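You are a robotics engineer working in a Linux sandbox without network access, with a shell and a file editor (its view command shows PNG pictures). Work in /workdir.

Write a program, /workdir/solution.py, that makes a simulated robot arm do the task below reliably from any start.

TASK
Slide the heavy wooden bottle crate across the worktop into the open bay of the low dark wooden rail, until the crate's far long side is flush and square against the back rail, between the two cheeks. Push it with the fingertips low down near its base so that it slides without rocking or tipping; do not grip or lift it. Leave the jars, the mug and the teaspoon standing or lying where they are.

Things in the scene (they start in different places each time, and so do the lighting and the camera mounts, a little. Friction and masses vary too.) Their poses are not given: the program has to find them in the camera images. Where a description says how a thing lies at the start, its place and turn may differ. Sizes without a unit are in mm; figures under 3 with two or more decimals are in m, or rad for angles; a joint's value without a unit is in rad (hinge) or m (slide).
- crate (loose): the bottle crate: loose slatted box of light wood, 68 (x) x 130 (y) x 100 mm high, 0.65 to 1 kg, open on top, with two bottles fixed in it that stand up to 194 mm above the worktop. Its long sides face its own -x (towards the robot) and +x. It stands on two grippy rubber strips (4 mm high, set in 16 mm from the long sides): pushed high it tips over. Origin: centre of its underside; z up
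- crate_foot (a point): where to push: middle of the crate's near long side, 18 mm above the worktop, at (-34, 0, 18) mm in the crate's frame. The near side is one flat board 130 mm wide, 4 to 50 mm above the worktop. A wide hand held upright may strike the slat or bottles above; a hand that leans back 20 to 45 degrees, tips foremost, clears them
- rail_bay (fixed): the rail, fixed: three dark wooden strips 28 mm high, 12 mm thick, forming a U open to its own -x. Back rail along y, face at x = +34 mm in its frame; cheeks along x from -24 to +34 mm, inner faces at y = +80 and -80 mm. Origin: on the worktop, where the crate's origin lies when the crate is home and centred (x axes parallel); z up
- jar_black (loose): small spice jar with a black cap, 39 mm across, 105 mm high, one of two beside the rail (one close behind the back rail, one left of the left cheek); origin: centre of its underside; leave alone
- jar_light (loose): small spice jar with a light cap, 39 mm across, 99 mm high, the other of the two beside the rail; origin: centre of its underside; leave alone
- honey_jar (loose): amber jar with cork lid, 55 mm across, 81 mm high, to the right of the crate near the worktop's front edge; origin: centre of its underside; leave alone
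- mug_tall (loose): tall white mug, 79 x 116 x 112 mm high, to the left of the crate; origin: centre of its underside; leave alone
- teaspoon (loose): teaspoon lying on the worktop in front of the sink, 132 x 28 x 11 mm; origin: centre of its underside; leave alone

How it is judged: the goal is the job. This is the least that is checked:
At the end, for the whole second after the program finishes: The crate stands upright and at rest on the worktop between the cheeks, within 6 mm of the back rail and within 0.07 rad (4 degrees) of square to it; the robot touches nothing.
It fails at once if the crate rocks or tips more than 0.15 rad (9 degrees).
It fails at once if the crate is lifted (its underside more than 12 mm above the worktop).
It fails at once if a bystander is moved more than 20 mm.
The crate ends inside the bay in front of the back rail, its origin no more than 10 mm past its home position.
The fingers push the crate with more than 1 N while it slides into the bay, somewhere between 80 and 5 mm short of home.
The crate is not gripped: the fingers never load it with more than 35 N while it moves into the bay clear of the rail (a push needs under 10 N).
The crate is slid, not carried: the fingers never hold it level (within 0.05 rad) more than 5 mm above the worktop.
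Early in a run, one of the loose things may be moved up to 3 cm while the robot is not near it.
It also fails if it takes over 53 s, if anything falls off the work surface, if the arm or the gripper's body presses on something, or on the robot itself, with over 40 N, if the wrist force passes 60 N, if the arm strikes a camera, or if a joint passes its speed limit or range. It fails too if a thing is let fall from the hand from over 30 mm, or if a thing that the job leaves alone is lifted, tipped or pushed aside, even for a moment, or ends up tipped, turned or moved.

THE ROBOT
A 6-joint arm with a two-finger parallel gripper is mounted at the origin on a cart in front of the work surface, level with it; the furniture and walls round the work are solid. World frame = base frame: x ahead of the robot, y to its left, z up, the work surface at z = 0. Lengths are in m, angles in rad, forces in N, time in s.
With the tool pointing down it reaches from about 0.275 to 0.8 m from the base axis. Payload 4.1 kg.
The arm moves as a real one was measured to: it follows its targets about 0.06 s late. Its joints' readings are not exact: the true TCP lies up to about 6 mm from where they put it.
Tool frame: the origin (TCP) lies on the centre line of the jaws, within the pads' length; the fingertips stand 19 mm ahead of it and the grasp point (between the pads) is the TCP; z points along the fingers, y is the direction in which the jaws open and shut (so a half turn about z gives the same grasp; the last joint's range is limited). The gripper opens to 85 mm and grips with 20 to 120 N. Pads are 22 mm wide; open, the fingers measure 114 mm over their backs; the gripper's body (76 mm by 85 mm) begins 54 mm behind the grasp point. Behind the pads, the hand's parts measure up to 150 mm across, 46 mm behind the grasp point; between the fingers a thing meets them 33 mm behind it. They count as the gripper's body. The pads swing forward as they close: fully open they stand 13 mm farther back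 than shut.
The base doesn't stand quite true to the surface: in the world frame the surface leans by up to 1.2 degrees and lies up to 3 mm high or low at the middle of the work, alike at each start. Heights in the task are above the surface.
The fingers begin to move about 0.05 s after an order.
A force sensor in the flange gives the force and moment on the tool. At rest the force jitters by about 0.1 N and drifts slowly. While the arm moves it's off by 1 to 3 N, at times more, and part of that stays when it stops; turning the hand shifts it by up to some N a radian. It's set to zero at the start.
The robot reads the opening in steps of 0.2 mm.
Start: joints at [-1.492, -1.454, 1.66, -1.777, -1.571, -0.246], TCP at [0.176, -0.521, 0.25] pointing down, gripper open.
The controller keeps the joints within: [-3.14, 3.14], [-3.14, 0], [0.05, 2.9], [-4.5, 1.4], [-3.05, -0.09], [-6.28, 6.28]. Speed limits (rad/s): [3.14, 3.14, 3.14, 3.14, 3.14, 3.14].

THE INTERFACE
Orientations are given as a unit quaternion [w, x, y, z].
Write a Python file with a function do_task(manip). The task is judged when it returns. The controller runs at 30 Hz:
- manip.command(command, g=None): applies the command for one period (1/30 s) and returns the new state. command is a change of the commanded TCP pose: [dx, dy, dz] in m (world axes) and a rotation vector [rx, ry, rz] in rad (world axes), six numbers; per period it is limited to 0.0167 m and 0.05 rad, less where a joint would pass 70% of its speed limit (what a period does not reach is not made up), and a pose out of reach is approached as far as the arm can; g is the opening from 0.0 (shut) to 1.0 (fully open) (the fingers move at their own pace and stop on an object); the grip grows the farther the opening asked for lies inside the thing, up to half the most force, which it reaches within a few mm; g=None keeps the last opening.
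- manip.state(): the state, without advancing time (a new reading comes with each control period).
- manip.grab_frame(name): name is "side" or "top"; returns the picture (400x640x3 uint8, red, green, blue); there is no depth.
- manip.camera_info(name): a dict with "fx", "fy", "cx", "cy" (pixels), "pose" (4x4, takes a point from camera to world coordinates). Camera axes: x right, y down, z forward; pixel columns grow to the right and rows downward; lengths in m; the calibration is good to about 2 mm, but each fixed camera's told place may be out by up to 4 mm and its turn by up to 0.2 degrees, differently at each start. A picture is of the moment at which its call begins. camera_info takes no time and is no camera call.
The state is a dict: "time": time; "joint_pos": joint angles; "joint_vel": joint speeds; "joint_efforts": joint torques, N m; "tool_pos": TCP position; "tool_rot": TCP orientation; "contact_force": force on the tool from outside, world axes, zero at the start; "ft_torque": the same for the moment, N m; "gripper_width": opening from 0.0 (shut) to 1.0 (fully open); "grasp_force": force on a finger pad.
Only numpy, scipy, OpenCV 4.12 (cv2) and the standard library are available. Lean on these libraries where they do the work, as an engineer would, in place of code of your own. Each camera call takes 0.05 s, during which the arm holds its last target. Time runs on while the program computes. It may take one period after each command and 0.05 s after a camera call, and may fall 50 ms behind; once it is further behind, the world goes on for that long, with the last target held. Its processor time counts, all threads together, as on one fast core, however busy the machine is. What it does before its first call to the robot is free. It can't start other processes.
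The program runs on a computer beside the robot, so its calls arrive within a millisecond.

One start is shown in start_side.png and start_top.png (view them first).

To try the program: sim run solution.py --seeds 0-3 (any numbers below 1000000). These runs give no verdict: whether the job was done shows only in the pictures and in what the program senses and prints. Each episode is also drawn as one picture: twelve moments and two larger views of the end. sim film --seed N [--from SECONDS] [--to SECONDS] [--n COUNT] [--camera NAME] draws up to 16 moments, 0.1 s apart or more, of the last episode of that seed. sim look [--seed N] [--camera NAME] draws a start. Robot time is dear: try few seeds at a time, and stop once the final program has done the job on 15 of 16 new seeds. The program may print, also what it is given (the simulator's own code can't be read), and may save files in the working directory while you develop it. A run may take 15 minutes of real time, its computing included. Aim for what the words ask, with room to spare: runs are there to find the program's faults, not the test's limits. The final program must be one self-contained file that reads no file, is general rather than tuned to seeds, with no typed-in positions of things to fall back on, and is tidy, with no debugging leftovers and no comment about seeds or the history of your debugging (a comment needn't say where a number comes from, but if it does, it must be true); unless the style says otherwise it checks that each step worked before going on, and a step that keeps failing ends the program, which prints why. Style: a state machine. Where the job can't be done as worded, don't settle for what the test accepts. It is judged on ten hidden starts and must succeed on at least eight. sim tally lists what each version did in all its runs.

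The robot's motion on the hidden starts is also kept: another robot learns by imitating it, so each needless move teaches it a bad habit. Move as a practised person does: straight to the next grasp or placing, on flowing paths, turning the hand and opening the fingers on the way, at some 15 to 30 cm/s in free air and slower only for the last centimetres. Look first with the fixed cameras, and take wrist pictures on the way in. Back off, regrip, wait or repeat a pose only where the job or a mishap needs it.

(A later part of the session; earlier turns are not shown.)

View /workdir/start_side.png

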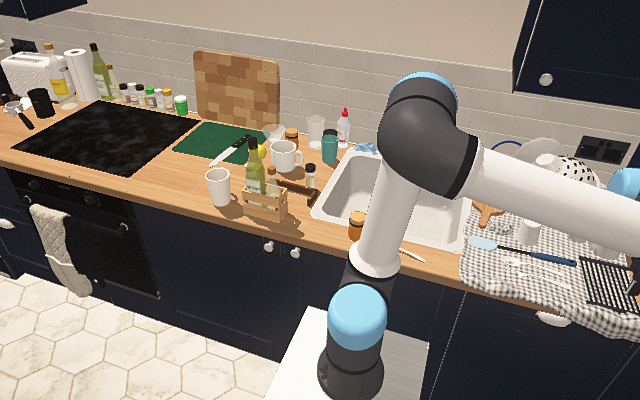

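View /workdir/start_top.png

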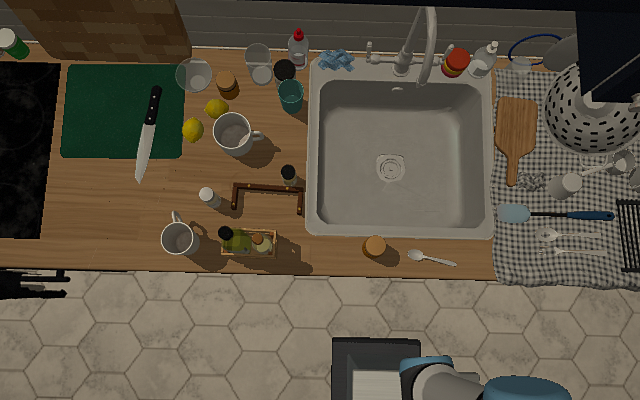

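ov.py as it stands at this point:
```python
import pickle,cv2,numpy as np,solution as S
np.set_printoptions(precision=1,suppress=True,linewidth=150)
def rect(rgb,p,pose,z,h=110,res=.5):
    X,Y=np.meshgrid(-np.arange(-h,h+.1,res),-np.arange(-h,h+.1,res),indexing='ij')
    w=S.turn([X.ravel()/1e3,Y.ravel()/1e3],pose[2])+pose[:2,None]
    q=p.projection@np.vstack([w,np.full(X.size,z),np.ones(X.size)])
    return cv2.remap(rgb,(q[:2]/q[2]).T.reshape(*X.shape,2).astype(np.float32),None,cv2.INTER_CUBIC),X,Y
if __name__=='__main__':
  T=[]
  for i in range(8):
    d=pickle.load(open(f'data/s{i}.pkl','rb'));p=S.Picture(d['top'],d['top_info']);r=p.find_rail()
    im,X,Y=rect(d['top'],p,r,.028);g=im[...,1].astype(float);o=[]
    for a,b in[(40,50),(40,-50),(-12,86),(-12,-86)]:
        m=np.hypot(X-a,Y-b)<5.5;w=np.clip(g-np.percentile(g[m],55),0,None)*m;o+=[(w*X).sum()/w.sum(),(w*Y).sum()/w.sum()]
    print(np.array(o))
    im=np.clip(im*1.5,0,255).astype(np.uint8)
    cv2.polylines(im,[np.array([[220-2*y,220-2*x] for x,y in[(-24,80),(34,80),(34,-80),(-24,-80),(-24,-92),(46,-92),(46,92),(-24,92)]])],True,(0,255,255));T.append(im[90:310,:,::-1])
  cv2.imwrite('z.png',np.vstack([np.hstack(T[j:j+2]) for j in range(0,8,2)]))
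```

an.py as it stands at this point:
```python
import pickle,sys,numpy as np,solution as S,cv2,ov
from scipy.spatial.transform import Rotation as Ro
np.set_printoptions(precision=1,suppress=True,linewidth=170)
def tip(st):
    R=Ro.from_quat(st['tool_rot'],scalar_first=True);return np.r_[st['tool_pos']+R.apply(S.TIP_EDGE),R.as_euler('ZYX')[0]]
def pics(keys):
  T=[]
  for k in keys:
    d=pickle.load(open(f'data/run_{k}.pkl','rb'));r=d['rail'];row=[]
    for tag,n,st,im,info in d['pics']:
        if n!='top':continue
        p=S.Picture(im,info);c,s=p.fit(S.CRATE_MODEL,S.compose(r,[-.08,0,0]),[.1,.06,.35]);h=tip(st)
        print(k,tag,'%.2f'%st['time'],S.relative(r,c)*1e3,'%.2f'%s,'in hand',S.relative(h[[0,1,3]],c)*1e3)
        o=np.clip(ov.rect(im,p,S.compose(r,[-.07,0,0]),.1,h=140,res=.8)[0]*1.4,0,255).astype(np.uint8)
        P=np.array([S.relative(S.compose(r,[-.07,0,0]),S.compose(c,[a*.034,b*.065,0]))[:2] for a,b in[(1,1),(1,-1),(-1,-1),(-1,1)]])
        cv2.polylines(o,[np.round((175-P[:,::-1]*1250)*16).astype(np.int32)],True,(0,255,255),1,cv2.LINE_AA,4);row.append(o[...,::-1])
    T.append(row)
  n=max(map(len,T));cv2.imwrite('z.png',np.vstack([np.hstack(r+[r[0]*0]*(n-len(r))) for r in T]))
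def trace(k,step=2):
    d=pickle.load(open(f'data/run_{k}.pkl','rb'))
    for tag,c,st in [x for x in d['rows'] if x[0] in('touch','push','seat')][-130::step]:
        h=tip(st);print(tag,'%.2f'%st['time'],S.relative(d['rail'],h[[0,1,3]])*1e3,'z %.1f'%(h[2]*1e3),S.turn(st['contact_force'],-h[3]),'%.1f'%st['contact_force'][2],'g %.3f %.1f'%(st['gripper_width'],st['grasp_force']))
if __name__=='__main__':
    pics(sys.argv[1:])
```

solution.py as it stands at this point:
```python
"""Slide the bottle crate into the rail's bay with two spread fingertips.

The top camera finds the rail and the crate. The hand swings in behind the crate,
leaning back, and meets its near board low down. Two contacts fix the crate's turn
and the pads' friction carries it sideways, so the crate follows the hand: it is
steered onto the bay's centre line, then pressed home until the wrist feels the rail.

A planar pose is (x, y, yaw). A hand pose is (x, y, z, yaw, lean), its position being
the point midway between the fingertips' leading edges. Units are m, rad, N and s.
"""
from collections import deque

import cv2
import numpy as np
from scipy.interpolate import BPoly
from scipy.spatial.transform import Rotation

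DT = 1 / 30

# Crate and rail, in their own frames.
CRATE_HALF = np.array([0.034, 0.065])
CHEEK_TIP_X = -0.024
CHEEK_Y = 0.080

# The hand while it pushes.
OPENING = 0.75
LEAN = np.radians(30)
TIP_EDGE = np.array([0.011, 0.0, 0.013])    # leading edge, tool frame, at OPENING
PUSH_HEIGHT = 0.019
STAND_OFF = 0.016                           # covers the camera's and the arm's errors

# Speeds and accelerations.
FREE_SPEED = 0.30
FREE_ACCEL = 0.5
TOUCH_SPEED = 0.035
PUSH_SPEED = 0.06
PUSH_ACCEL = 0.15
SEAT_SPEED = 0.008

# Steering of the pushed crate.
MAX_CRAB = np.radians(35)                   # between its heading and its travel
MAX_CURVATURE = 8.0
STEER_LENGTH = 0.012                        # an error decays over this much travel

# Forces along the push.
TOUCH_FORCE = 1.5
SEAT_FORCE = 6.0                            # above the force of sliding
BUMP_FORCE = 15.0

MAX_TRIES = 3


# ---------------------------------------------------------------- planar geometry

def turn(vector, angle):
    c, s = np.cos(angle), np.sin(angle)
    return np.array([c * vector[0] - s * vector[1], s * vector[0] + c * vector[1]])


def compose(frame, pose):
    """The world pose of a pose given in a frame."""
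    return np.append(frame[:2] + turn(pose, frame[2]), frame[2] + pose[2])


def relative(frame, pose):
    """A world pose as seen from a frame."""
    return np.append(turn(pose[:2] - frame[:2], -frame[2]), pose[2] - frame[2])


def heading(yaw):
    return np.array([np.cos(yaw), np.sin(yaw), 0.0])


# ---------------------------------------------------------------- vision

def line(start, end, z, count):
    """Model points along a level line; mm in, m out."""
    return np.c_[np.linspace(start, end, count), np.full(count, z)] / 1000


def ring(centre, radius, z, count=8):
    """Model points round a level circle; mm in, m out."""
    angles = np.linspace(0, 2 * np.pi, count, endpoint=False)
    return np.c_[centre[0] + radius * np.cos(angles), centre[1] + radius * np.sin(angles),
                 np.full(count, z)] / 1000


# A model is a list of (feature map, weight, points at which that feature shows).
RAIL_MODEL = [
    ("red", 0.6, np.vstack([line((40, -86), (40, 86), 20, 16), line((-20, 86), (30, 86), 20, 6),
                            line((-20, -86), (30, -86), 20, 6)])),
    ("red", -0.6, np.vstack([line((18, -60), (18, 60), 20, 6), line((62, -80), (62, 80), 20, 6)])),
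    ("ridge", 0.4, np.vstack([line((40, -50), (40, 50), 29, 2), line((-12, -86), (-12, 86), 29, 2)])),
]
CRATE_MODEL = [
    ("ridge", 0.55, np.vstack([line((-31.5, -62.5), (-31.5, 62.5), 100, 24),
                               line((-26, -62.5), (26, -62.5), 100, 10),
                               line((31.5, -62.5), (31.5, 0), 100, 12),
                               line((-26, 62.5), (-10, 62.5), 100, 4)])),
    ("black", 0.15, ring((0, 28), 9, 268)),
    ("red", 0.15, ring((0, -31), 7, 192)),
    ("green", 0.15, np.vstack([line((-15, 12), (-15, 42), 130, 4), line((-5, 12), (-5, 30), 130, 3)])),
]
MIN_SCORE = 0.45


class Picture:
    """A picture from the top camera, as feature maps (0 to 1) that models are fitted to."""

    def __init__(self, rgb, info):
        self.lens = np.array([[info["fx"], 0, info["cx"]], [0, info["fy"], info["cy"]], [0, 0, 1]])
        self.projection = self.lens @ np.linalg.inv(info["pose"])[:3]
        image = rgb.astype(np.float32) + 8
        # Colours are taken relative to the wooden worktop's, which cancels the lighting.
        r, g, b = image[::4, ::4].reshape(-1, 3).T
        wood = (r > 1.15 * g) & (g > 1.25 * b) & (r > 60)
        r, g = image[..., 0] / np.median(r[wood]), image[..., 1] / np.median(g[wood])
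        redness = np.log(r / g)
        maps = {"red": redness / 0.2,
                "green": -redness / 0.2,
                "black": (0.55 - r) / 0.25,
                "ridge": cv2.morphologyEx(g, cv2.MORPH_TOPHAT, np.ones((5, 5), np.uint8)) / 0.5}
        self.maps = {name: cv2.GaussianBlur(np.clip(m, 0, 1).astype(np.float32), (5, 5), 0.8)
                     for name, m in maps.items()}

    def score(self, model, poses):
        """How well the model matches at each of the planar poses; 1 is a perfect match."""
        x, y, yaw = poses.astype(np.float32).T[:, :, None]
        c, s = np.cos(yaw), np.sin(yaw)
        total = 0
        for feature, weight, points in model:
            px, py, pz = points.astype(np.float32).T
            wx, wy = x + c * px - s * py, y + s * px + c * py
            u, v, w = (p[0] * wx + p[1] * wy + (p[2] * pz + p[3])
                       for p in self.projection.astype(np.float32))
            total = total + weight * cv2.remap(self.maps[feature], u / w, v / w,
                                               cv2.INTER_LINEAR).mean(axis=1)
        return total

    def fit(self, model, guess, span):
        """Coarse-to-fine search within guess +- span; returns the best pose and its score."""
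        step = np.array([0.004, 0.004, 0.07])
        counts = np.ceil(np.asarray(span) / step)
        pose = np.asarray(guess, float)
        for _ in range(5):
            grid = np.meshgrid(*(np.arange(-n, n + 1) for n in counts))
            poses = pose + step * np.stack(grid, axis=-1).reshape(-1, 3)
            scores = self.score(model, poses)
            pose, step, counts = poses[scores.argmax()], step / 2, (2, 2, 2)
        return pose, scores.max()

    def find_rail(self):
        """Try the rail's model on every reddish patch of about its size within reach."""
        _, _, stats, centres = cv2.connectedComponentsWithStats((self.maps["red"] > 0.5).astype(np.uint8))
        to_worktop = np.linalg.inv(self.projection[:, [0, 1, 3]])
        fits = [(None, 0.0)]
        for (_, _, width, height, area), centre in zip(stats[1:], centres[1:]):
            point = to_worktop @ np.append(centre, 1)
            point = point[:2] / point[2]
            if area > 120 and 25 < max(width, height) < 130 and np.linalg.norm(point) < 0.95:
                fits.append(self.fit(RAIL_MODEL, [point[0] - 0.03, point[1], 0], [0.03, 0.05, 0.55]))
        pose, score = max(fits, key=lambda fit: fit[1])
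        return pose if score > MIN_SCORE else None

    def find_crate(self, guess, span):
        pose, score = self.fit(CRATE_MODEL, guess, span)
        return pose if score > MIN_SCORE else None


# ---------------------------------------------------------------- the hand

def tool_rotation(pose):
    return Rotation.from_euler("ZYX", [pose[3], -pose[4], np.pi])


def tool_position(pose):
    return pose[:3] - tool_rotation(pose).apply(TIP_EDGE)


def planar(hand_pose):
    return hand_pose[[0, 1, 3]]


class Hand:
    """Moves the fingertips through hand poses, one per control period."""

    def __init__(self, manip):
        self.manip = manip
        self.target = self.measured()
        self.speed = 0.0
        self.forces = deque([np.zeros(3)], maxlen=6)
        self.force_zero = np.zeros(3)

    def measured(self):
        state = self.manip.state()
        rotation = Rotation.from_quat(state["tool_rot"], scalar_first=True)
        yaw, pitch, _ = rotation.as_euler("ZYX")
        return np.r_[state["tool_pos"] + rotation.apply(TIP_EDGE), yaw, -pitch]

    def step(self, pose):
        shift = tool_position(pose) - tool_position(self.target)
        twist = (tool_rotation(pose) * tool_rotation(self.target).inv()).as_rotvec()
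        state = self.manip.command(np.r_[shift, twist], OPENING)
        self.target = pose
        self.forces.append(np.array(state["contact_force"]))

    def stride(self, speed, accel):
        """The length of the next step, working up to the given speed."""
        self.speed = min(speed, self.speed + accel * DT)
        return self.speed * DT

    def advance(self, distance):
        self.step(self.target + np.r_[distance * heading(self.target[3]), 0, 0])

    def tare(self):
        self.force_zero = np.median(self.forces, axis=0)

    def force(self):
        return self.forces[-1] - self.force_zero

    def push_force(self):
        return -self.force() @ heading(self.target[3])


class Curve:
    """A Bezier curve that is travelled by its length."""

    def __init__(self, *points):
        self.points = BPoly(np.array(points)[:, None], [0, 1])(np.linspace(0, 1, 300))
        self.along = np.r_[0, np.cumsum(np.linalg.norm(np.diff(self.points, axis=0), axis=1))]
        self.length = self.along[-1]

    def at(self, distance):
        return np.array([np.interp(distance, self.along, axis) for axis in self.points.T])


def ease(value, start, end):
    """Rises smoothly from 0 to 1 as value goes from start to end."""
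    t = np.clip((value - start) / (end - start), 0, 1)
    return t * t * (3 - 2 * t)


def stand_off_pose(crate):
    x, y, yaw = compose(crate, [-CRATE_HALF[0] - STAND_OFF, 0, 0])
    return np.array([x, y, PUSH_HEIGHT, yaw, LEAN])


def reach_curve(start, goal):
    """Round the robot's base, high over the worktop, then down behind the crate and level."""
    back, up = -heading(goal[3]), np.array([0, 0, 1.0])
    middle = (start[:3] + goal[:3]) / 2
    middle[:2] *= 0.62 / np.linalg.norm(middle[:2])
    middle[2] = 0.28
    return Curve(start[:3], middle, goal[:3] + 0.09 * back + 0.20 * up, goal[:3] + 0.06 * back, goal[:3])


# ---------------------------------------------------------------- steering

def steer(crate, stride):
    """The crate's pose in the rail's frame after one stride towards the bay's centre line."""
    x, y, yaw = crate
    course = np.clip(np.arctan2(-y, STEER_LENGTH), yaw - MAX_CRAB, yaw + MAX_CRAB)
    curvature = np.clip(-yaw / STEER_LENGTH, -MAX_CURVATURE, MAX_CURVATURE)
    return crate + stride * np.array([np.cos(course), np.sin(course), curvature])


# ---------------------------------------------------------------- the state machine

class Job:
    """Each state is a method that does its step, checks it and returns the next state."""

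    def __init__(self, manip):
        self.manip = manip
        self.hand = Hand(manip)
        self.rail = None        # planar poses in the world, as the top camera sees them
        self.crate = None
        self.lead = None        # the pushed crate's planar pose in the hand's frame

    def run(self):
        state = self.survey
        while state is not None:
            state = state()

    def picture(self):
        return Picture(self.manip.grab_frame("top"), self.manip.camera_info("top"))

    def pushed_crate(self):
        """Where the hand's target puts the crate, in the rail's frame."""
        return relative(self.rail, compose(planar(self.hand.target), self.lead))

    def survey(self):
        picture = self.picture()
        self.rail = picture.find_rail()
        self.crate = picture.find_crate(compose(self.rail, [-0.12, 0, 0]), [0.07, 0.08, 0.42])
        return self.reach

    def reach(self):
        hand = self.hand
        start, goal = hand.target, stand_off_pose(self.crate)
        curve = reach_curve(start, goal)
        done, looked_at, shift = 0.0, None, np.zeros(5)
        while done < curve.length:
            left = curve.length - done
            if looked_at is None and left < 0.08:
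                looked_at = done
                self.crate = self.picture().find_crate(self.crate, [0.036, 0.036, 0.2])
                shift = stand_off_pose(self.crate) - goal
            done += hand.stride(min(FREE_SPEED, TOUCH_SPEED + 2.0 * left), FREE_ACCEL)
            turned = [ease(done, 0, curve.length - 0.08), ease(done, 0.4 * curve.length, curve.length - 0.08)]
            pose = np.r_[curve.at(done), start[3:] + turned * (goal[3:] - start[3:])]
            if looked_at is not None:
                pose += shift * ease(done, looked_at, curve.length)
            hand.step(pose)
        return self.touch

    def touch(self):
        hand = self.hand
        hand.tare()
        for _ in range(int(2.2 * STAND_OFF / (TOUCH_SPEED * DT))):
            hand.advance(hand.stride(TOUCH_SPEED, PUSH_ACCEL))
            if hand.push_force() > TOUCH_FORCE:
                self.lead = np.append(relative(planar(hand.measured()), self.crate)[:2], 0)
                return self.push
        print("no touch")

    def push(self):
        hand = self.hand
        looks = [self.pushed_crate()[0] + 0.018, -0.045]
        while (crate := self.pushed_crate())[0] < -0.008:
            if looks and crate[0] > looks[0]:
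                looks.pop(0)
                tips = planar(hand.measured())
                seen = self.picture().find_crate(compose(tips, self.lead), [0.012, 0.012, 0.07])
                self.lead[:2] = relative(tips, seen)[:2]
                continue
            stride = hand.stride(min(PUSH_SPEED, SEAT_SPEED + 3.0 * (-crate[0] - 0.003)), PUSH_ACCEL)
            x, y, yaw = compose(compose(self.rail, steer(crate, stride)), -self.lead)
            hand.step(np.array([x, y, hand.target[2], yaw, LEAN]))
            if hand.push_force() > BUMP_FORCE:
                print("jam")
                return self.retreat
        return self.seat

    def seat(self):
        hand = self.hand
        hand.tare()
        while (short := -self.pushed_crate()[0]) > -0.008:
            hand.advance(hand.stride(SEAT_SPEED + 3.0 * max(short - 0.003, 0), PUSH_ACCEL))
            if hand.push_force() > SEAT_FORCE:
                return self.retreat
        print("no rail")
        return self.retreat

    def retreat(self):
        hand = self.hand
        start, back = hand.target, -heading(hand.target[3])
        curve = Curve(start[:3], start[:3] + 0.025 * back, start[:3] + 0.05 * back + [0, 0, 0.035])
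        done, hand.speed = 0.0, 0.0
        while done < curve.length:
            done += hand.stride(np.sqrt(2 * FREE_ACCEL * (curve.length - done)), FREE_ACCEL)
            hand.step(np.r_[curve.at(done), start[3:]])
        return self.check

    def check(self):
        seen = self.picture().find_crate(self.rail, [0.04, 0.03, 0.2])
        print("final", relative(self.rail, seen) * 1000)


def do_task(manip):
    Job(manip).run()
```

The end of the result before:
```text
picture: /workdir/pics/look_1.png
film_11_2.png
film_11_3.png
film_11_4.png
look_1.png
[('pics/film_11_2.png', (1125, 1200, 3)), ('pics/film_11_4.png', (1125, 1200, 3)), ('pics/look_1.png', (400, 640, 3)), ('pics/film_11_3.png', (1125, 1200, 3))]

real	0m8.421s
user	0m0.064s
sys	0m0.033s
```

```bash
cd /workdir; mkdir -p looks; cp pics/look_1.png looks/100.png; for s in $(seq 101 139); do f=$(sim look --seed $s --camera top | awk '{print $2}'); cp $f looks/$s.png; done
cat > tl.py <<'E'
import pickle,glob,cv2,numpy as np,solution as S
np.set_printoptions(precision=1,suppress=True,linewidth=150)
info=pickle.load(open('data/s3.pkl','rb'))['top_info'];info['pose'][2,3]=1.348
T=[]
for f in sorted(glob.glob('looks/*.png')):
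    im=cv2.imread(f)[...,::-1];p=S.Picture(im,info);r=p.find_rail()
    if r is None: print(f,'NO RAIL');continue
    c,s=p.fit(S.CRATE_MODEL,S.compose(r,[-.12,0,0]),[.07,.08,.42])
    print(f,r*1e3,p.score(S.RAIL_MODEL,r[None])*100,round(s*100),S.relative(r,c)*1e3)
    import ov
    fr=S.compose(r,[-.07,0,0]);o=np.clip(ov.rect(np.ascontiguousarray(im),p,fr,.1,h=200,res=1.7)[0]*1.3,0,255).astype(np.uint8)
    P=np.array([S.relative(fr,S.compose(c,[a*.034,b*.065,0]))[:2] for a,b in[(1,1),(1,-1),(-1,-1),(-1,1)]])
    cv2.polylines(o,[np.round((200/1.7-P[:,::-1]*1000/1.7)*16).astype(np.int32)],True,(0,255,255),1,cv2.LINE_AA,4);T.append(o[20:-30,:,::-1])
T+=[T[0]*0]*(40-len(T));cv2.imwrite('z.png',np.vstack([np.hstack(T[j:j+8]) for j in range(0,40,8)]))
E
python3 tl.py
```

View /workdir/z.png

```text
looks/100.png [ 563.2  440.7 -113.8] [75.4] 63 [-91.7   1.2 161.9]
looks/101.png [547.3 417.   91.9] [82.7] 76 [-111.6   20.1  -56.9]
looks/102.png [545.3 421.4  39.4] [78.5] 66 [-103.3   -0.9   17.5]
looks/103.png [525.2 443.6 135.6] [83.3] 82 [-113.4  -23.9  -96.2]
looks/104.png [594.1 402.7 -48.1] [85.4] 76 [-111.6   16.9  -30.6]
looks/105.png [556.4 384.9 113.8] [82.2] 82 [-109.9  -19.8   13.1]
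looks/106.png [568.7 405.5 284.4] [84.5] 74 [-94.9  19.  148.8]
looks/107.png [528.  386.7  35. ] [84.4] 75 [-102.7   30.9 -131.2]
looks/108.png [559.7 406.9  -4.4] [85.] 80 [-114.9  -26.   157.5]
looks/109.png [565.4 401.8   0. ] [83.8] 76 [-103.8  -20.5  -21.9]
looks/110.png [564.3 408.   61.3] [83.6] 67 [-113.5   20.6   65.6]
looks/111.png [554.7 395.9 -61.3] [85.2] 79 [-119.6  -22.8   -4.4]
looks/112.png [546.5 387.9 -91.9] [82.2] 74 [-118.3    0.7 -105. ]
looks/113.png [585.6 388.  105. ] [81.7] 72 [-110.1   26.9 -131.2]
looks/114.png [578.  380.3 153.1] [83.7] 84 [-105.3    6.8    4.4]
looks/115.png [565.7 417.8 214.4] [81.1] 68 [-121.9  -22.9  -39.4]
looks/116.png [566.5 437.6 240.6] [79.5] 78 [-109.9    2.4   13.1]
looks/117.png [573.3 391.4   0. ] [82.2] 75 [-107.   -11.7  -48.1]
looks/118.png [538.6 478.6 -43.8] [85.8] 76 [-105.2  -29.9  153.1]
looks/119.png [536.4 430.9 -26.3] [83.9] 78 [ -98.5  -29.9 -205.6]
looks/120.png [560.9 410.3 148.8] [84.3] 82 [-106.7   -0.5  -48.1]
looks/121.png [536.8 434.5 122.5] [76.6] 67 [-102.3   12.7  -61.3]
looks/122.png [551.5 432.8 -13.1] [70.6] 75 [ -99.4   -4.  -170.6]
looks/123.png [604.8 398.7 161.9] [84.8] 70 [-114.7   15.3  -96.2]
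looks/124.png [566.4 382.9 205.6] [80.5] 82 [-99.9  27.7  17.5]
looks/125.png [568.6 436.5 -61.3] [68.5] 75 [-122.3   16.9  153.1]
looks/126.png [580.3 427.2 293.1] [82.3] 72 [-122.2  -27.   179.4]
looks/127.png [581.6 405.  258.1] [79.5] 83 [-115.8    6.1  118.1]
looks/128.png [588.6 429.4  74.4] [84.9] 81 [-122.2    3.9  126.9]
looks/129.png [569.1 389.5 201.2] [84.] 75 [-100.3   11.3  -48.1]
looks/130.png [574.7 401.3  74.4] [84.9] 75 [-101.3   -5.4   -8.7]
looks/131.png [577.5 407.6 -78.8] [79.3] 70 [-118.2   28.    21.9]
looks/132.png [574.8 419.4 201.2] [85.5] 80 [-99.8   1.5 179.4]
looks/133.png [530.9 427.2 131.2] [71.7] 78 [-104.2  -18.   140. ]
looks/134.png [540.3 431.2 201.2] [84.3] 83 [-114.    17.9   56.9]
looks/135.png [591.1 406.1  91.9] [65.4] 70 [-119.    -3.1   35. ]
looks/136.png [580.1 395.5  13.1] [76.2] 76 [ -97.5    0.2 -131.2]
looks/137.png [601.1 396.8 148.8] [83.2] 80 [-110.    -4.3  -65.6]
looks/138.png [567.2 411.4 253.8] [68.3] 69 [ -97.1    2.6 -144.4]
looks/139.png [546.4 422.9 218.8] [82.] 78 [-121.5   25.7 -109.4]
```

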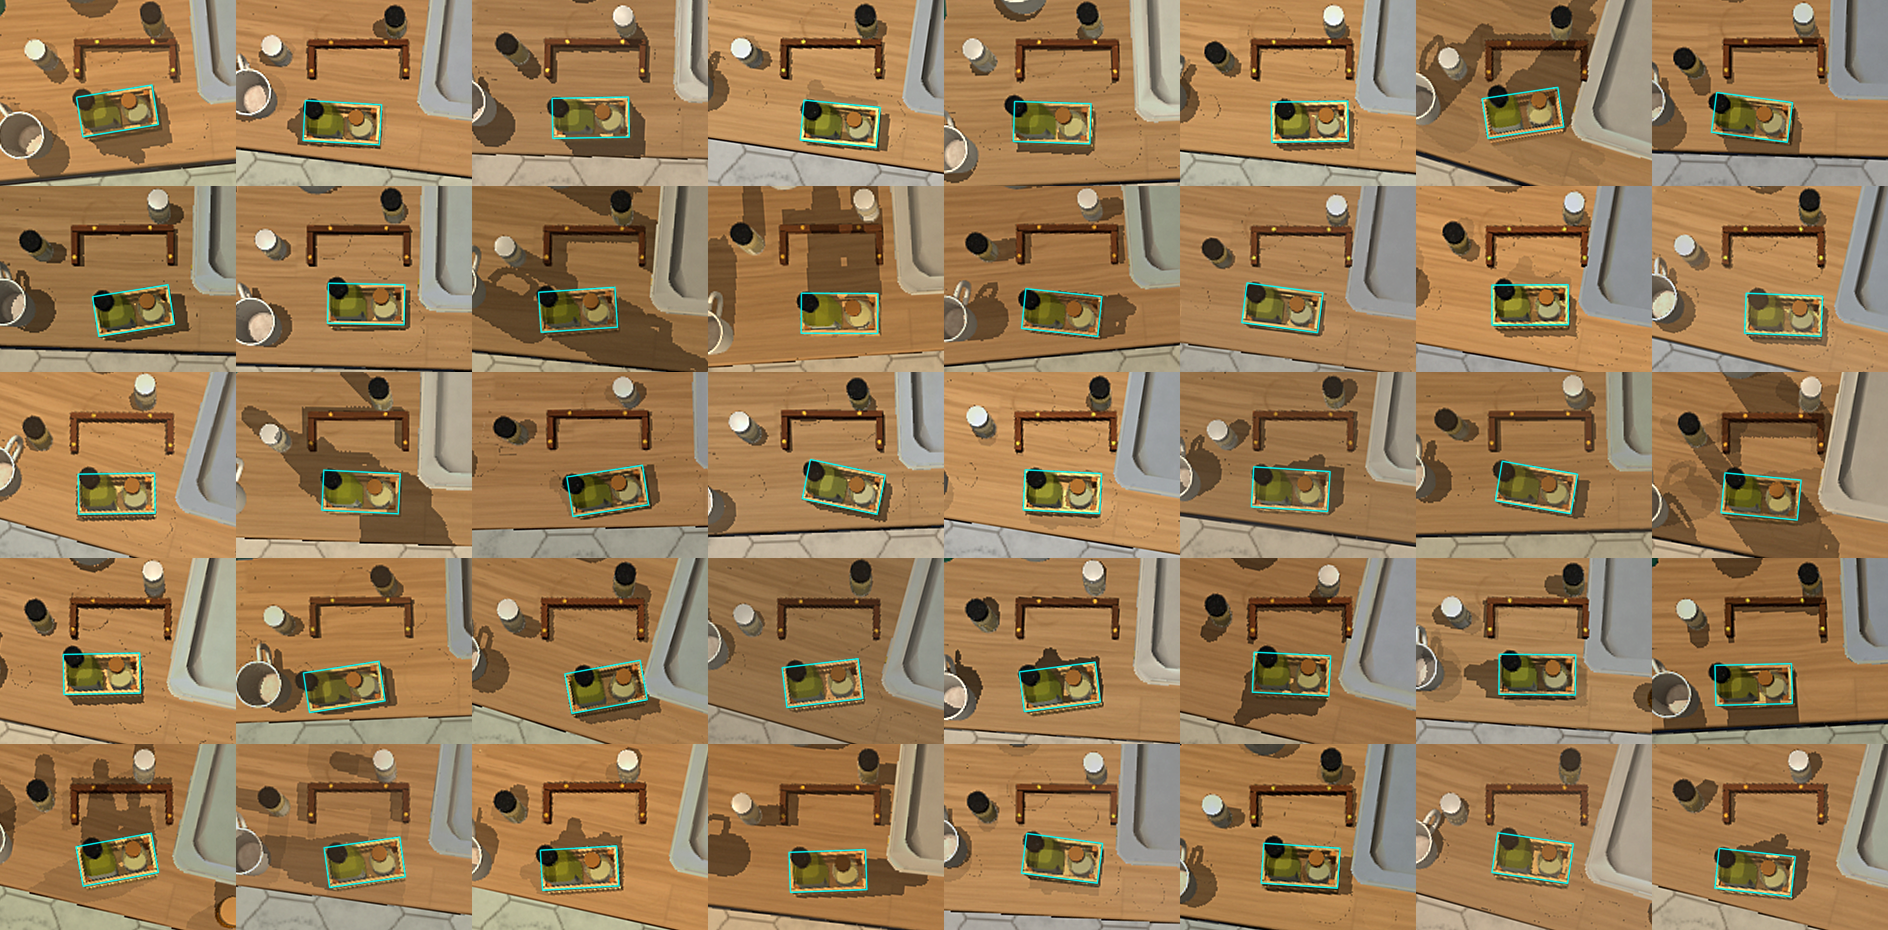

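```bash
cd /workdir; cat > crab.txt <<'E'
class DevJob(Job):
    def push(self):
        h=self.hand;q=self.pushed_crate();sg=-np.sign(q[1])
        for ang in(40,50):
            a=h.target[3]+sg*np.radians(ang)
            for _ in range(2):
                for _ in range(6):h.step(h.target+np.r_[heading(a)*.0017,0,0])
                tips=planar(h.measured());s=self.picture().find_crate(compose(tips,self.lead),[.016,.016,.2])
                print(ang,relative(self.rail,s)*1e3,relative(tips,s)*1e3,h.force())
        self.lead[:2]=relative(tips,s)[:2]
        return Job.push(self)
E
cat solution.py crab.txt harness.txt > dev.py; sim run dev.py --seeds 126; sim run dev.py --seeds 131;  sim run dev.py --seeds 115
```

```text
seed 126: ran (10.35 s)
  peaks (forces smoothed over 0.04 s; joint_speed as a share of its limit): {'wrist_N': 13.17, 'joint_speed': 0.42}
  printed:
    key 37950
    survey t=0.05  F [0. 0. 0.] [-120.6  -24.6  179.4]
    reach t=4.33  F [-0.1  1.2 -0.1] [-120.6  -24.6  179.4]
    touch t=4.87 (array([-118.9,  -24.4,  179.4]), array([33.1, -0.1,  0. ])) F [-4.7 -1.3  2.5] 
    40 [-113.5  -18.1  148.4] [ 33.7   0.5 -30.6] [-2.1 -4.1  1.3]
    40 [-107.2  -11.7  157.2] [ 33.2  -1.  -21.9] [-2.6 -4.5  2.2]
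    50 [-101.2   -3.8  152.8] [ 33.6  -1.8 -26.2] [-1.1 -3.6  1.4]
    50 [-96.1   3.5 148.4] [ 33.4  -3.3 -30.6] [-1.4 -4.3  1. ]
    push t=7.53 (array([-7.9, -0. ,  0.1]), array([34.8, -3.2,  0. ])) F [-4.8 -1.7  2.9] 
    seat t=8.33 (array([ 0.8, -0. ,  0.1]), array([34.8, -3.2,  0. ])) F [-5.9 -3.8  4.2] 
    retreat t=9.00 (array([-49.2,  -0. ,   0.1]), array([34.8, -3.2,  0. ])) F [ 4.7  2.2 -2.5] 
    final [ 0.2 -0.1 -8.8]
    check t=9.05 (array([-49.2,  -0. ,   0.1]), array([34.8, -3.2,  0. ])) F [ 4.7  2.2 -2.5] 
seed 126 drawn, picture: /workdir/pics/film_12_126.png
1 run
seed 131: ran (10.68 s)
  peaks (forces smoothed over 0.04 s; joint_speed as a share of its limit): {'wrist_N': 9.45, 'joint_speed': 0.27}
  printed:
    key 15569
    survey t=0.05  F [0. 0. 0.] [-121.5   27.7   30.6]
    reach t=4.77  F [0.6 2.2 1. ] [-121.5   27.7   30.6]
    touch t=5.23 (array([-119.7,   27.7,   30.6]), array([35.4, -0.1,  0. ])) F [-3.6  1.5  1.3] 
    40 [-114.3   23.1   13.6] [ 34.9  -0.1 -17.5] [-2.1  2.1  0. ]
    40 [-106.3   16.5   13.7] [ 34.9  -0.3 -17.5] [-2.1  2.5 -0.6]
    50 [-98.8  10.8  18. ] [ 35.4   1.2 -13.1] [-1.8  2.9  0. ]
    50 [-91.8   4.7  31.1] [35.6  2.7  0. ] [-2.   2.5  0.3]
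    push t=7.87 (array([-7.4, -0. ,  0. ]), array([34.9,  1.7,  0. ])) F [-2.4  0.6  0.4] 
    seat t=8.67 (array([ 0.9, -0. ,  0. ]), array([34.9,  1.7,  0. ])) F [-7.1 -2.2  2.8] 
    retreat t=9.33 (array([-49.1,  -0. ,   0. ]), array([34.9,  1.7,  0. ])) F [ 1.7 -0.1  1.1] 
    final [  0.8  -0.2 -13.1]
    check t=9.38 (array([-49.1,  -0. ,   0. ]), array([34.9,  1.7,  0. ])) F [ 1.7 -0.1  1.1] 
seed 131 drawn, picture: /workdir/pics/film_13_131.png
1 run
seed 115: ran (10.43 s, 0.05 s of it while the program computed)
  peaks (forces smoothed over 0.04 s; joint_speed as a share of its limit): {'wrist_N': 10.43, 'joint_speed': 0.35}
  printed:
    key 54146
    survey t=0.10  F [0. 0. 0.] [-124.6  -23.6  -39.4]
    reach t=4.52  F [ 0.  -2.4 -0.7] [-124.5  -23.3  -39.4]
    touch t=5.05 (array([-122.8,  -23.4,  -39.4]), array([33.1, -0. ,  0. ])) F [-4.3 -0.   1.6] 
    40 [-116.8  -20.1  -65.7] [ 33.1  -1.3 -26.2] [-1.7 -3.   1.2]
    40 [-108.8  -14.4  -61.3] [ 33.   -1.8 -21.9] [-1.6 -2.8  1.5]
    50 [-101.5   -8.8  -65.7] [ 33.2  -3.4 -26.2] [-1.4 -2.8  0.2]
    50 [-94.6  -3.3 -70.1] [ 33.4  -5.4 -30.6] [-2.  -2.7  1.1]
    push t=7.72 (array([-7.6,  0. , -0. ]), array([32.8, -5.8,  0. ])) F [-3.5 -0.6  1.5] 
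    seat t=8.42 (array([ 0.1,  0. , -0. ]), array([32.8, -5.8,  0. ])) F [-5.5 -3.5  3. ] 
    retreat t=9.08 (array([-49.9,   0. ,  -0. ]), array([32.8, -5.8,  0. ])) F [ 3.4  0.4 -1.3] 
    final [ -0.6  -0.4 -17.5]
    check t=9.13 (array([-49.9,   0. ,  -0. ]), array([32.8, -5.8,  0. ])) F [ 3.4  0.4 -1.3] 
seed 115 drawn, picture: /workdir/pics/film_14_115.png
1 run
```

```bash
cd /workdir; cat > roll.py <<'E'
import numpy as np,solution as S
def clear(q):
    m=1
    for sg in(1,-1):
        for p in([-.024,sg*.08,0],[-.024,sg*.092,0]):
            d=np.abs(S.relative(q,np.array(p))[:2])-S.CRATE_HALF;m=min(m,np.linalg.norm(np.maximum(d,0))+min(d.max(),0))
        c=S.compose(q,[.034,sg*.065,0]);d=np.array([-.024-c[0],.08-sg*c[1]]);m=min(m,np.linalg.norm(np.maximum(d,0))+min(d.max(),0))
    return m
def roll(q,crab,gain,ymax,L=.012,Ly=.012,K=8):
    q=np.array(q);m=1
    while q[0]<-.005:
        x,y,yaw=q;want=np.arctan2(-y,Ly);course=np.clip(want,yaw-crab,yaw+crab)
        aim=np.clip(gain*np.sign(want)*max(abs(want)-crab,0),-ymax,ymax)
        q=q+.002*np.array([np.cos(course),np.sin(course),np.clip((aim-yaw)/L,-K,K)]);m=min(m,clear(q))
    return m*1e3
for name,a in dict(simple=(.66,0,0),sharp=(.66,0,0,.01,.008),head=(.66,1,.2,.01,.008),head3=(.66,1,.35,.01,.008,10)).items():
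    print(name)
    for x in(-.075,-.093,-.11,-.125):
        print(x,' | '.join(' '.join('%5.1f'%roll([x,y,t],*a) for t in(-.2,0,.2)) for y in(-.01,-.03,-.045,-.06)))
E
python3 roll.py
```

```text
simple
-0.075  11.3  12.5  14.2 |  -2.4  -0.4   0.5 | -10.8  -9.2  -7.4 | -19.5 -17.8 -15.6
-0.093  14.2  14.6  14.9 |   6.7   9.5  11.7 |  -3.3  -1.3   0.8 | -12.1  -9.4  -7.3
-0.11  14.8  14.9  15.0 |  13.3  14.0  14.4 |   5.0   8.2  10.9 |  -4.7  -2.1   0.3
-0.125  15.0  15.0  15.0 |  14.6  14.8  14.9 |  12.4  13.5  14.1 |   2.5   5.6   8.7
sharp
-0.075  12.2  13.6  14.5 |  -2.2  -0.4   0.7 | -11.0  -9.2  -7.1 | -19.4 -17.8 -15.7
-0.093  14.7  14.9  14.9 |   6.8   9.6  12.5 |  -3.1  -1.3   0.7 | -12.0  -9.4  -7.3
-0.11  15.0  15.0  15.0 |  14.3  14.7  14.9 |   5.2   8.2  11.2 |  -4.6  -2.1   0.2
-0.125  15.0  15.0  15.0 |  14.9  15.0  15.0 |  13.6  14.4  14.7 |   2.6   5.6   8.6
head
-0.075  12.2  13.9  14.1 |  -2.8  -0.7  -0.5 | -11.2  -8.8  -7.1 | -20.2 -16.0 -14.4
-0.093  14.7  15.0  14.8 |   6.5  10.5  12.7 |  -3.2   0.5   3.0 | -11.7  -6.6  -4.7
-0.11  15.0  15.0  15.0 |  15.0  14.8  14.8 |   6.3  12.9  14.3 |  -3.0   3.0   6.0
-0.125  15.0  15.0  15.0 |  15.0  14.9  15.0 |  14.5  14.8  14.8 |   6.9  14.3  14.4
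head3
-0.075  12.3  13.9  14.4 |  -2.7  -0.7  -0.1 | -11.3  -8.4  -7.8 | -19.4 -16.6 -14.1
-0.093  14.7  15.0  14.8 |   6.9  10.5  12.4 |  -3.2   1.0   3.6 | -11.0  -6.5  -3.3
-0.11  15.0  15.0  15.0 |  14.8  14.6  14.6 |   7.3  13.4  13.9 |  -1.4   4.8   9.6
-0.125  15.0  15.0  15.0 |  14.9  14.9  14.9 |  14.2  14.6  14.7 |   9.1  13.9  14.3
```

```bash
cd /workdir; python3 - <<'E'
import pickle,numpy as np
np.set_printoptions(precision=1,suppress=True,linewidth=200)
for k in(37950,15569,54146):
    d=pickle.load(open(f'data/run_{k}.pkl','rb'));R=d['rows'];i=max(j for j,r in enumerate(R) if r[0]=='touch')
    print(np.array([r[2]['contact_force'][0] for r in R[i-22:i+4]]));print(np.array([r[2]['grasp_force'] for r in R[i-22:i+4]]))
    print('reach max',max(np.linalg.norm(r[2]['contact_force']) for r in R if r[0]=='reach'),max(r[2]['grasp_force'] for r in R if r[0]=='reach'))
E
python3 - <<'E'
s=open('/workdir/solution.py').read()
vision=s[s.index('# ---------------------------------------------------------------- planar geometry'):s.index('# ---------------------------------------------------------------- the hand')]
head='''"""Slide the bottle crate into the rail's bay with two spread fingertips.

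The top camera finds the rail and the crate. The hand swings in behind the crate,
leaning back, and meets its near board low down. Two contacts fix the crate's turn
and the pads' friction carries it sideways, so the crate follows the hand: it is
steered onto the bay's centre line, then pressed home until the wrist feels the rail.

    SURVEY -> REACH -> TOUCH -> PUSH -> SEAT -> WITHDRAW -> CHECK -> DONE

A step that fails leads to WITHDRAW and a new try; the third failure ends the program.

A planar pose is (x, y, yaw). A hand pose is (x, y, z, yaw, lean), its position being
the point midway between the fingertips' leading edges. Units are m, rad, N and s.
"""
from collections import deque
from enum import Enum, auto

import cv2
import numpy as np
from scipy.interpolate import BPoly
from scipy.spatial.transform import Rotation

DT = 1 / 30
UP = np.array([0.0, 0.0, 1.0])
CRATE_HALF_DEPTH = 0.034

# The hand while it pushes.
OPENING = 0.75
LEAN = np.radians(30)
TIP_EDGE = np.array([0.011, 0.0, 0.013])    # leading edge in the tool frame, at OPENING
PUSH_HEIGHT = 0.018
STAND_OFF = 0.016                           # covers the camera's and the arm's errors

# Speeds and accelerations.
FREE_SPEED = 0.30
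FREE_ACCEL = 0.5
TOUCH_SPEED = 0.035
PUSH_SPEED = 0.07
PUSH_ACCEL = 0.15
SEAT_SPEED = 0.008

# Distances along the way.
LAST_LOOK = 0.09                            # path left to go at the last look on the way in
FIRST_PUSH_LOOK = 0.018                     # pushed so far at the first look during the push
SECOND_PUSH_LOOK = 0.045                    # so far short of home at the second
SEAT_ZONE = 0.008                           # the rail is expected within this of home

# Steering of the pushed crate.
MAX_CRAB = np.radians(38)                   # heading to travel; beyond it the pads slip
MAX_AIM = 0.2                               # how far it is turned towards the centre line
MAX_CURVATURE = 8.0                         # rad/m
STEER_LENGTH = 0.010                        # an error decays over this much travel

# Forces.
PAD_TOUCH_FORCE = 0.6
WRIST_TOUCH_FORCE = 2.5
BLOCKED_FORCE = 12.0                        # more than sliding the crate takes

HOME_TOLERANCE = np.array([0.004, 0.016, 0.04])
MAX_FAILURES = 3


'''
tail='''# ---------------------------------------------------------------- the hand

def tool_rotation(pose):
    return Rotation.from_euler("ZYX", [pose[3], -pose[4], np.pi])


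def tool_position(pose):
    return pose[:3] - tool_rotation(pose).apply(TIP_EDGE)


def planar(hand_pose):
    return hand_pose[[0, 1, 3]]


class Hand:
    """Moves the fingertips through hand poses, one per control period, and feels contact."""

    def __init__(self, manip):
        self.manip = manip
        self.target = self.measured()
        self.speed = 0.0
        self.forces = deque([np.zeros(3)], maxlen=6)
        self.force_zero = np.zeros(3)
        self.pad_force = 0.0

    def measured(self):
        state = self.manip.state()
        rotation = Rotation.from_quat(state["tool_rot"], scalar_first=True)
        yaw, pitch, _ = rotation.as_euler("ZYX")
        return np.r_[state["tool_pos"] + rotation.apply(TIP_EDGE), yaw, -pitch]

    def step(self, pose):
        shift = tool_position(pose) - tool_position(self.target)
        twist = (tool_rotation(pose) * tool_rotation(self.target).inv()).as_rotvec()
        state = self.manip.command(np.r_[shift, twist], OPENING)
        self.target = pose
        self.forces.append(np.array(state["contact_force"]))
        self.pad_force = state["grasp_force"]

    def stride(self, speed, accel):
        """The length of the next step, working up to the given speed."""
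        self.speed = min(speed, self.speed + accel * DT)
        return self.speed * DT

    def tare(self):
        self.force_zero = np.median(self.forces, axis=0)

    def force(self):
        return self.forces[-1] - self.force_zero

    def push_force(self):
        return -self.force() @ heading(self.target[3])

    def touching(self):
        return self.pad_force > PAD_TOUCH_FORCE or self.push_force() > WRIST_TOUCH_FORCE


# ---------------------------------------------------------------- paths

class Curve:
    """A Bezier curve that is travelled by its length."""

    def __init__(self, *points):
        self.points = BPoly(np.array(points)[:, None], [0, 1])(np.linspace(0, 1, 300))
        self.along = np.r_[0, np.cumsum(np.linalg.norm(np.diff(self.points, axis=0), axis=1))]
        self.length = self.along[-1]

    def at(self, distance):
        return np.array([np.interp(distance, self.along, axis) for axis in self.points.T])


def ease(value, start, end):
    """Rises smoothly from 0 to 1 as value goes from start to end."""
    t = np.clip((value - start) / (end - start), 0, 1)
    return t * t * (3 - 2 * t)


def stand_off_pose(crate):
    x, y, yaw = compose(crate, [-CRATE_HALF_DEPTH - STAND_OFF, 0, 0])
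    return np.array([x, y, PUSH_HEIGHT, yaw, LEAN])


def reach_curve(start, goal):
    """Ends level behind the crate. From afar it first bows round the base, over the jars."""
    back = -heading(goal[3])
    start, goal = start[:3], goal[:3]
    if np.linalg.norm(goal - start) < 0.25:
        return Curve(start, goal + 0.025 * back, goal)
    outward = (start + goal)[:2] / np.linalg.norm((start + goal)[:2])
    return Curve(start, np.append(0.62 * outward, 0.28), goal + 0.14 * back + 0.18 * UP,
                 goal + 0.07 * back, goal)


def steer(crate, stride):
    """The crate's pose in the rail's frame after one stride towards the bay's centre line.

    It goes crabwise as far as friction allows, and is turned only for what that leaves.
    """
    _, y, yaw = crate
    wanted = np.arctan2(-y, STEER_LENGTH)
    course = np.clip(wanted, yaw - MAX_CRAB, yaw + MAX_CRAB)
    aim = np.sign(wanted) * np.clip(abs(wanted) - np.pi / 3, 0, MAX_AIM)
    curvature = np.clip((aim - yaw) / STEER_LENGTH, -MAX_CURVATURE, MAX_CURVATURE)
    return crate + stride * np.array([np.cos(course), np.sin(course), curvature])


# ---------------------------------------------------------------- the state machine

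class State(Enum):
    SURVEY = auto()
    REACH = auto()
    TOUCH = auto()
    PUSH = auto()
    SEAT = auto()
    WITHDRAW = auto()
    CHECK = auto()
    DONE = auto()
    GIVEN_UP = auto()


class Job:
    """Each state has a method that does its step, checks it and returns the next state."""

    def __init__(self, manip):
        self.manip = manip
        self.hand = Hand(manip)
        self.rail = None        # planar poses in the world, as the top camera last saw them
        self.crate = None
        self.lead = None        # the pushed crate's planar pose in the hand's frame
        self.seated = False
        self.failures = 0

    def run(self):
        steps = {State.SURVEY: self.survey, State.REACH: self.reach, State.TOUCH: self.touch,
                 State.PUSH: self.push, State.SEAT: self.seat, State.WITHDRAW: self.withdraw,
                 State.CHECK: self.check}
        state = State.SURVEY
        while state in steps:
            state = steps[state]()
            if self.failures >= MAX_FAILURES and state is not State.WITHDRAW:
                print(f"Giving up after {self.failures} failures: the crate is not known to be home.")
                state = State.GIVEN_UP

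    def fail(self, reason, next_state=State.WITHDRAW):
        self.failures += 1
        print(f"Failure {self.failures}: {reason}.")
        return next_state

    # -- helpers

    def picture(self):
        return Picture(self.manip.grab_frame("top"), self.manip.camera_info("top"))

    def pushed_crate(self):
        """Where the hand's target puts the crate, in the rail's frame."""
        return relative(self.rail, compose(planar(self.hand.target), self.lead))

    def slide(self):
        """One period of steered pushing, slowing to a creep just short of the rail."""
        crate = self.pushed_crate()
        speed = min(PUSH_SPEED, SEAT_SPEED + 4.0 * max(-crate[0] - 0.002, 0))
        crate = compose(self.rail, steer(crate, self.hand.stride(speed, PUSH_ACCEL)))
        yaw = crate[2] - self.lead[2]
        self.hand.step(np.r_[crate[:2] - turn(self.lead, yaw), PUSH_HEIGHT, yaw, LEAN])

    # -- states

    def survey(self):
        """Find the rail, and the crate in or in front of its bay."""
        picture = self.picture()
        if self.rail is None:
            self.rail = picture.find_rail()
        if self.rail is None:
            return self.fail("the rail is not to be seen", State.SURVEY)
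        self.crate = picture.find_crate(compose(self.rail, [-0.09, 0, 0]), [0.10, 0.08, 0.42])
        if self.crate is None:
            return self.fail("the crate is not to be seen in front of the rail", State.SURVEY)
        return State.REACH

    def reach(self):
        """Sweep to just behind the crate, looking again on the way in case it was moved."""
        hand = self.hand
        start, goal = hand.target, stand_off_pose(self.crate)
        curve = reach_curve(start, goal)
        look_at = curve.length - LAST_LOOK
        turned_at = max(look_at, 0.8 * curve.length)
        look_due, correction, done = look_at > 0, np.zeros(5), 0.0
        while done < curve.length:
            if look_due and done >= look_at:
                look_due, look_at = False, done
                self.crate = self.picture().find_crate(self.crate, [0.036, 0.036, 0.2])
                if self.crate is None:
                    return self.fail("lost sight of the crate on the way in")
                correction = stand_off_pose(self.crate) - goal
            done += hand.stride(min(FREE_SPEED, TOUCH_SPEED + 2.0 * (curve.length - done)), FREE_ACCEL)
            # The hand leans late, so that the wrist keeps its distance from the base.
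            shares = np.array([ease(done, 0, turned_at), ease(done, 0.4 * turned_at, turned_at)])
            pose = np.r_[curve.at(done), start[3:] + shares * (goal[3:] - start[3:])]
            hand.step(pose + correction * ease(done, look_at, curve.length))
            if np.linalg.norm(hand.force()) > BLOCKED_FORCE:
                return self.fail("the hand met something on the way to the crate")
        if np.linalg.norm((hand.measured() - hand.target)[:3]) > 0.01:
            hand.target = hand.measured()
            return self.fail("the arm did not arrive behind the crate")
        return State.TOUCH

    def touch(self):
        """Go on until the fingertips meet the near board."""
        hand = self.hand
        hand.tare()
        done = 0.0
        while not hand.touching():
            if done > 2.2 * STAND_OFF:
                return self.fail("the fingertips did not meet the crate")
            stride = hand.stride(TOUCH_SPEED, PUSH_ACCEL)
            hand.step(hand.target + np.r_[stride * heading(hand.target[3]), 0, 0])
            done += stride
        self.lead = relative(planar(hand.measured()), self.crate)
        return State.PUSH

    def push(self):
        """Steer the crate into the bay, correcting for slip from two pictures."""
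        looks = [self.pushed_crate()[0] + FIRST_PUSH_LOOK]
        if looks[0] < -SECOND_PUSH_LOOK:
            looks.append(-SECOND_PUSH_LOOK)
        while self.pushed_crate()[0] < -SEAT_ZONE:
            if looks and self.pushed_crate()[0] > looks[0]:
                looks.pop(0)
                tips = planar(self.hand.measured())
                seen = self.picture().find_crate(compose(tips, self.lead), [0.016, 0.016, 0.14])
                if seen is None:
                    return self.fail("lost sight of the crate while pushing it")
                self.lead = relative(tips, seen)
                if abs(self.lead[1]) > 0.025 or abs(self.lead[2]) > 0.12:
                    return self.fail("the crate is slipping off the fingertips")
            self.slide()
            if self.hand.push_force() > BLOCKED_FORCE:
                return self.fail("the crate is blocked short of the back rail")
        return State.SEAT

    def seat(self):
        """Press on gently until the back rail stops the crate."""
        while self.hand.push_force() < BLOCKED_FORCE:
            if self.pushed_crate()[0] > SEAT_ZONE:
                return self.fail("the back rail was not felt where it was seen")
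            self.slide()
        self.seated = True
        return State.WITHDRAW

    def withdraw(self):
        """Draw straight back off the board, then up and away."""
        hand = self.hand
        start, back = hand.target, -heading(hand.target[3])
        curve = Curve(start[:3], start[:3] + 0.025 * back, start[:3] + 0.05 * back + 0.035 * UP)
        done, hand.speed = 0.0, 0.0
        while done < curve.length:
            done += hand.stride(np.sqrt(2 * FREE_ACCEL * (curve.length - done)), FREE_ACCEL)
            hand.step(np.r_[curve.at(done), start[3:]])
        hand.speed = 0.0
        return State.CHECK if self.seated else State.SURVEY

    def check(self):
        """Confirm in a picture that the crate stands home, flush and square."""
        self.seated = False
        self.crate = self.picture().find_crate(self.rail, [0.024, 0.024, 0.2])
        if self.crate is None:
            return self.fail("the crate is not to be seen in the bay", State.SURVEY)
        error = relative(self.rail, self.crate)
        report = (f"{-1000 * error[0]:.1f} mm short of the rail, {1000 * error[1]:.1f} mm off centre, "
                  f"{np.degrees(error[2]):.1f} degrees off square")
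        if np.any(np.abs(error) > HOME_TOLERANCE):
            return self.fail(f"the crate is {report}", State.REACH)
        print(f"The crate is home: {report}.")
        return State.DONE


def do_task(manip):
    Job(manip).run()
'''
vision=vision.replace('''        self.lens = np.array([[info["fx"], 0, info["cx"]], [0, info["fy"], info["cy"]], [0, 0, 1]])
        self.projection = self.lens @''','''        lens = np.array([[info["fx"], 0, info["cx"]], [0, info["fy"], info["cy"]], [0, 0, 1]])
        self.projection = lens @''')
vision=vision.replace(vision[vision.index('# A model is a list'):vision.index('MIN_SCORE = 0.45')],'''# A model is a list of (feature map, weight, points in the thing's frame where it shows).
RAIL_MODEL = [
    # The three strips, the bare worktop on both sides of the back one, the brass screws.
    ("red", 0.6, np.vstack([line((40, -86), (40, 86), 20, 16),
                            line((-20, 86), (30, 86), 20, 6), line((-20, -86), (30, -86), 20, 6)])),
    ("red", -0.6, np.vstack([line((18, -60), (18, 60), 20, 6), line((62, -80), (62, 80), 20, 6)])),
    ("ridge", 0.4, np.vstack([line((40, -50), (40, 50), 29, 2), line((-12, -86), (-12, 86), 29, 2)])),
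]
CRATE_MODEL = [
    # The rim where no bottle hides it, the black cap, the cork, the green bottle's body.
    ("ridge", 0.55, np.vstack([line((-31.5, -62.5), (-31.5, 62.5), 100, 24),
                               line((-26, -62.5), (26, -62.5), 100, 10),
                               line((31.5, -62.5), (31.5, 0), 100, 12),
                               line((-26, 62.5), (-10, 62.5), 100, 4)])),
    ("black", 0.15, ring((0, 28), 9, 268)),
    ("red", 0.15, ring((0, -31), 7, 192)),
    ("green", 0.15, np.vstack([line((-15, 12), (-15, 42), 130, 4), line((-5, 12), (-5, 30), 130, 3)])),
]
''')
open('/workdir/solution.py','w').write(head+vision+tail)
E
cat > clr.py <<'E'
import numpy as np,solution as S
start=np.array([.179,-.5316,.237,-1.246,0])
for cr in([.41,.45,.3],[.475,.37,-.3],[.41,.37,-.3],[.48,.37,.45]):
    cr=np.array(cr);g=S.stand_off_pose(cr);c=S.reach_curve(start,g);print(cr,round(c.length,2))
    print(' '.join(str(np.r_[S.relative(cr,np.r_[c.at(c.length-l)[:2],0])[:2],c.at(c.length-l)[2]].__mul__(1e3).round().astype(int)) for l in(.3,.24,.18,.13,.09,.05,.02,.01)), 'min r',np.hypot(*c.points[:,:2].T).min().round(3))
E
python3 clr.py; python3 tl.py | awk '{print}' | head -3
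```

```text
[-1.5 -1.3 -1.1 -0.8 -0.7 -0.7 -0.1 -1.  -1.3 -1.4 -1.7 -0.8 -0.6 -1.3 -1.4 -1.1 -1.2 -0.7 -0.7 -1.1 -1.2 -1.1 -5.5 -4.4 -3.3 -3.2]
[0.  0.  0.  0.  0.  0.  0.  0.  0.  0.  0.  0.  0.  0.  0.  0.  0.  0.  0.  0.  0.  0.  2.1 2.2 2.  1.6]
reach max 2.8909234838768403 0.0
[ 0.5  0.3  0.3  0.6  0.3  0.1  0.6  0.5  0.6  0.5  0.   0.1  0.5  0.3  0.2 -0.   0.1 -0.3 -0.3  0.2  0.6  0.2 -3.1 -2.8 -1.5 -1.8]
[0.  0.  0.  0.  0.  0.  0.  0.  0.  0.  0.  0.  0.  0.  0.  0.  0.  0.  0.  0.  0.  0.  1.6 1.5 1.1 1.2]
reach max 3.7577510555074407 0.0
[ 0.4  0.5  0.1 -0.3 -0.4 -0.3  0.  -0.3 -0.3 -0.1  0.3  0.3  0.3  0.1 -0.   0.1  0.1  0.3  0.4  0.5  0.1  0.1 -4.4 -3.  -3.7 -2.3]
[0.  0.  0.  0.  0.  0.  0.  0.  0.  0.  0.  0.  0.  0.  0.  0.  0.  0.  0.  0.  0.  0.  2.  1.6 2.1 1.4]
reach max 4.624968296070493 0.0
[0.41 0.45 0.3 ] 1.11
[-131 -213  168] [-126 -157  147] [-122 -104  121] [-116  -61   94] [-107  -32   69] [-91  -9  41] [-69  -1  23] [-60   0  19] min r 0.378
[ 0.475  0.37  -0.3  ] 1.09
[ -25 -200  175] [ -48 -149  154] [-70 -99 129] [-86 -60 102] [-93 -31  76] [-89  -8  44] [-69  -1  23] [-60   0  19] min r 0.401
[ 0.41  0.37 -0.3 ] 1.08
[  -5 -194  174] [ -32 -145  153] [-58 -97 128] [-78 -59 102] [-89 -31  76] [-88  -8  44] [-69  -1  23] [-60   0  19] min r 0.372
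[0.48 0.37 0.45] 1.02
[-185 -193  171] [-166 -141  148] [-148  -91  120] [-131  -53   93] [-114  -27   67] [-92  -7  40] [-69  -1  23] [-60   0  19] min r 0.404
looks/100.png [ 563.2  440.7 -113.8] [75.4] 63 [-91.7   1.2 161.9]
looks/101.png [547.3 417.   91.9] [82.7] 76 [-111.6   20.1  -56.9]
looks/102.png [545.3 421.4  39.4] [78.5] 66 [-103.3   -0.9   17.5]
```

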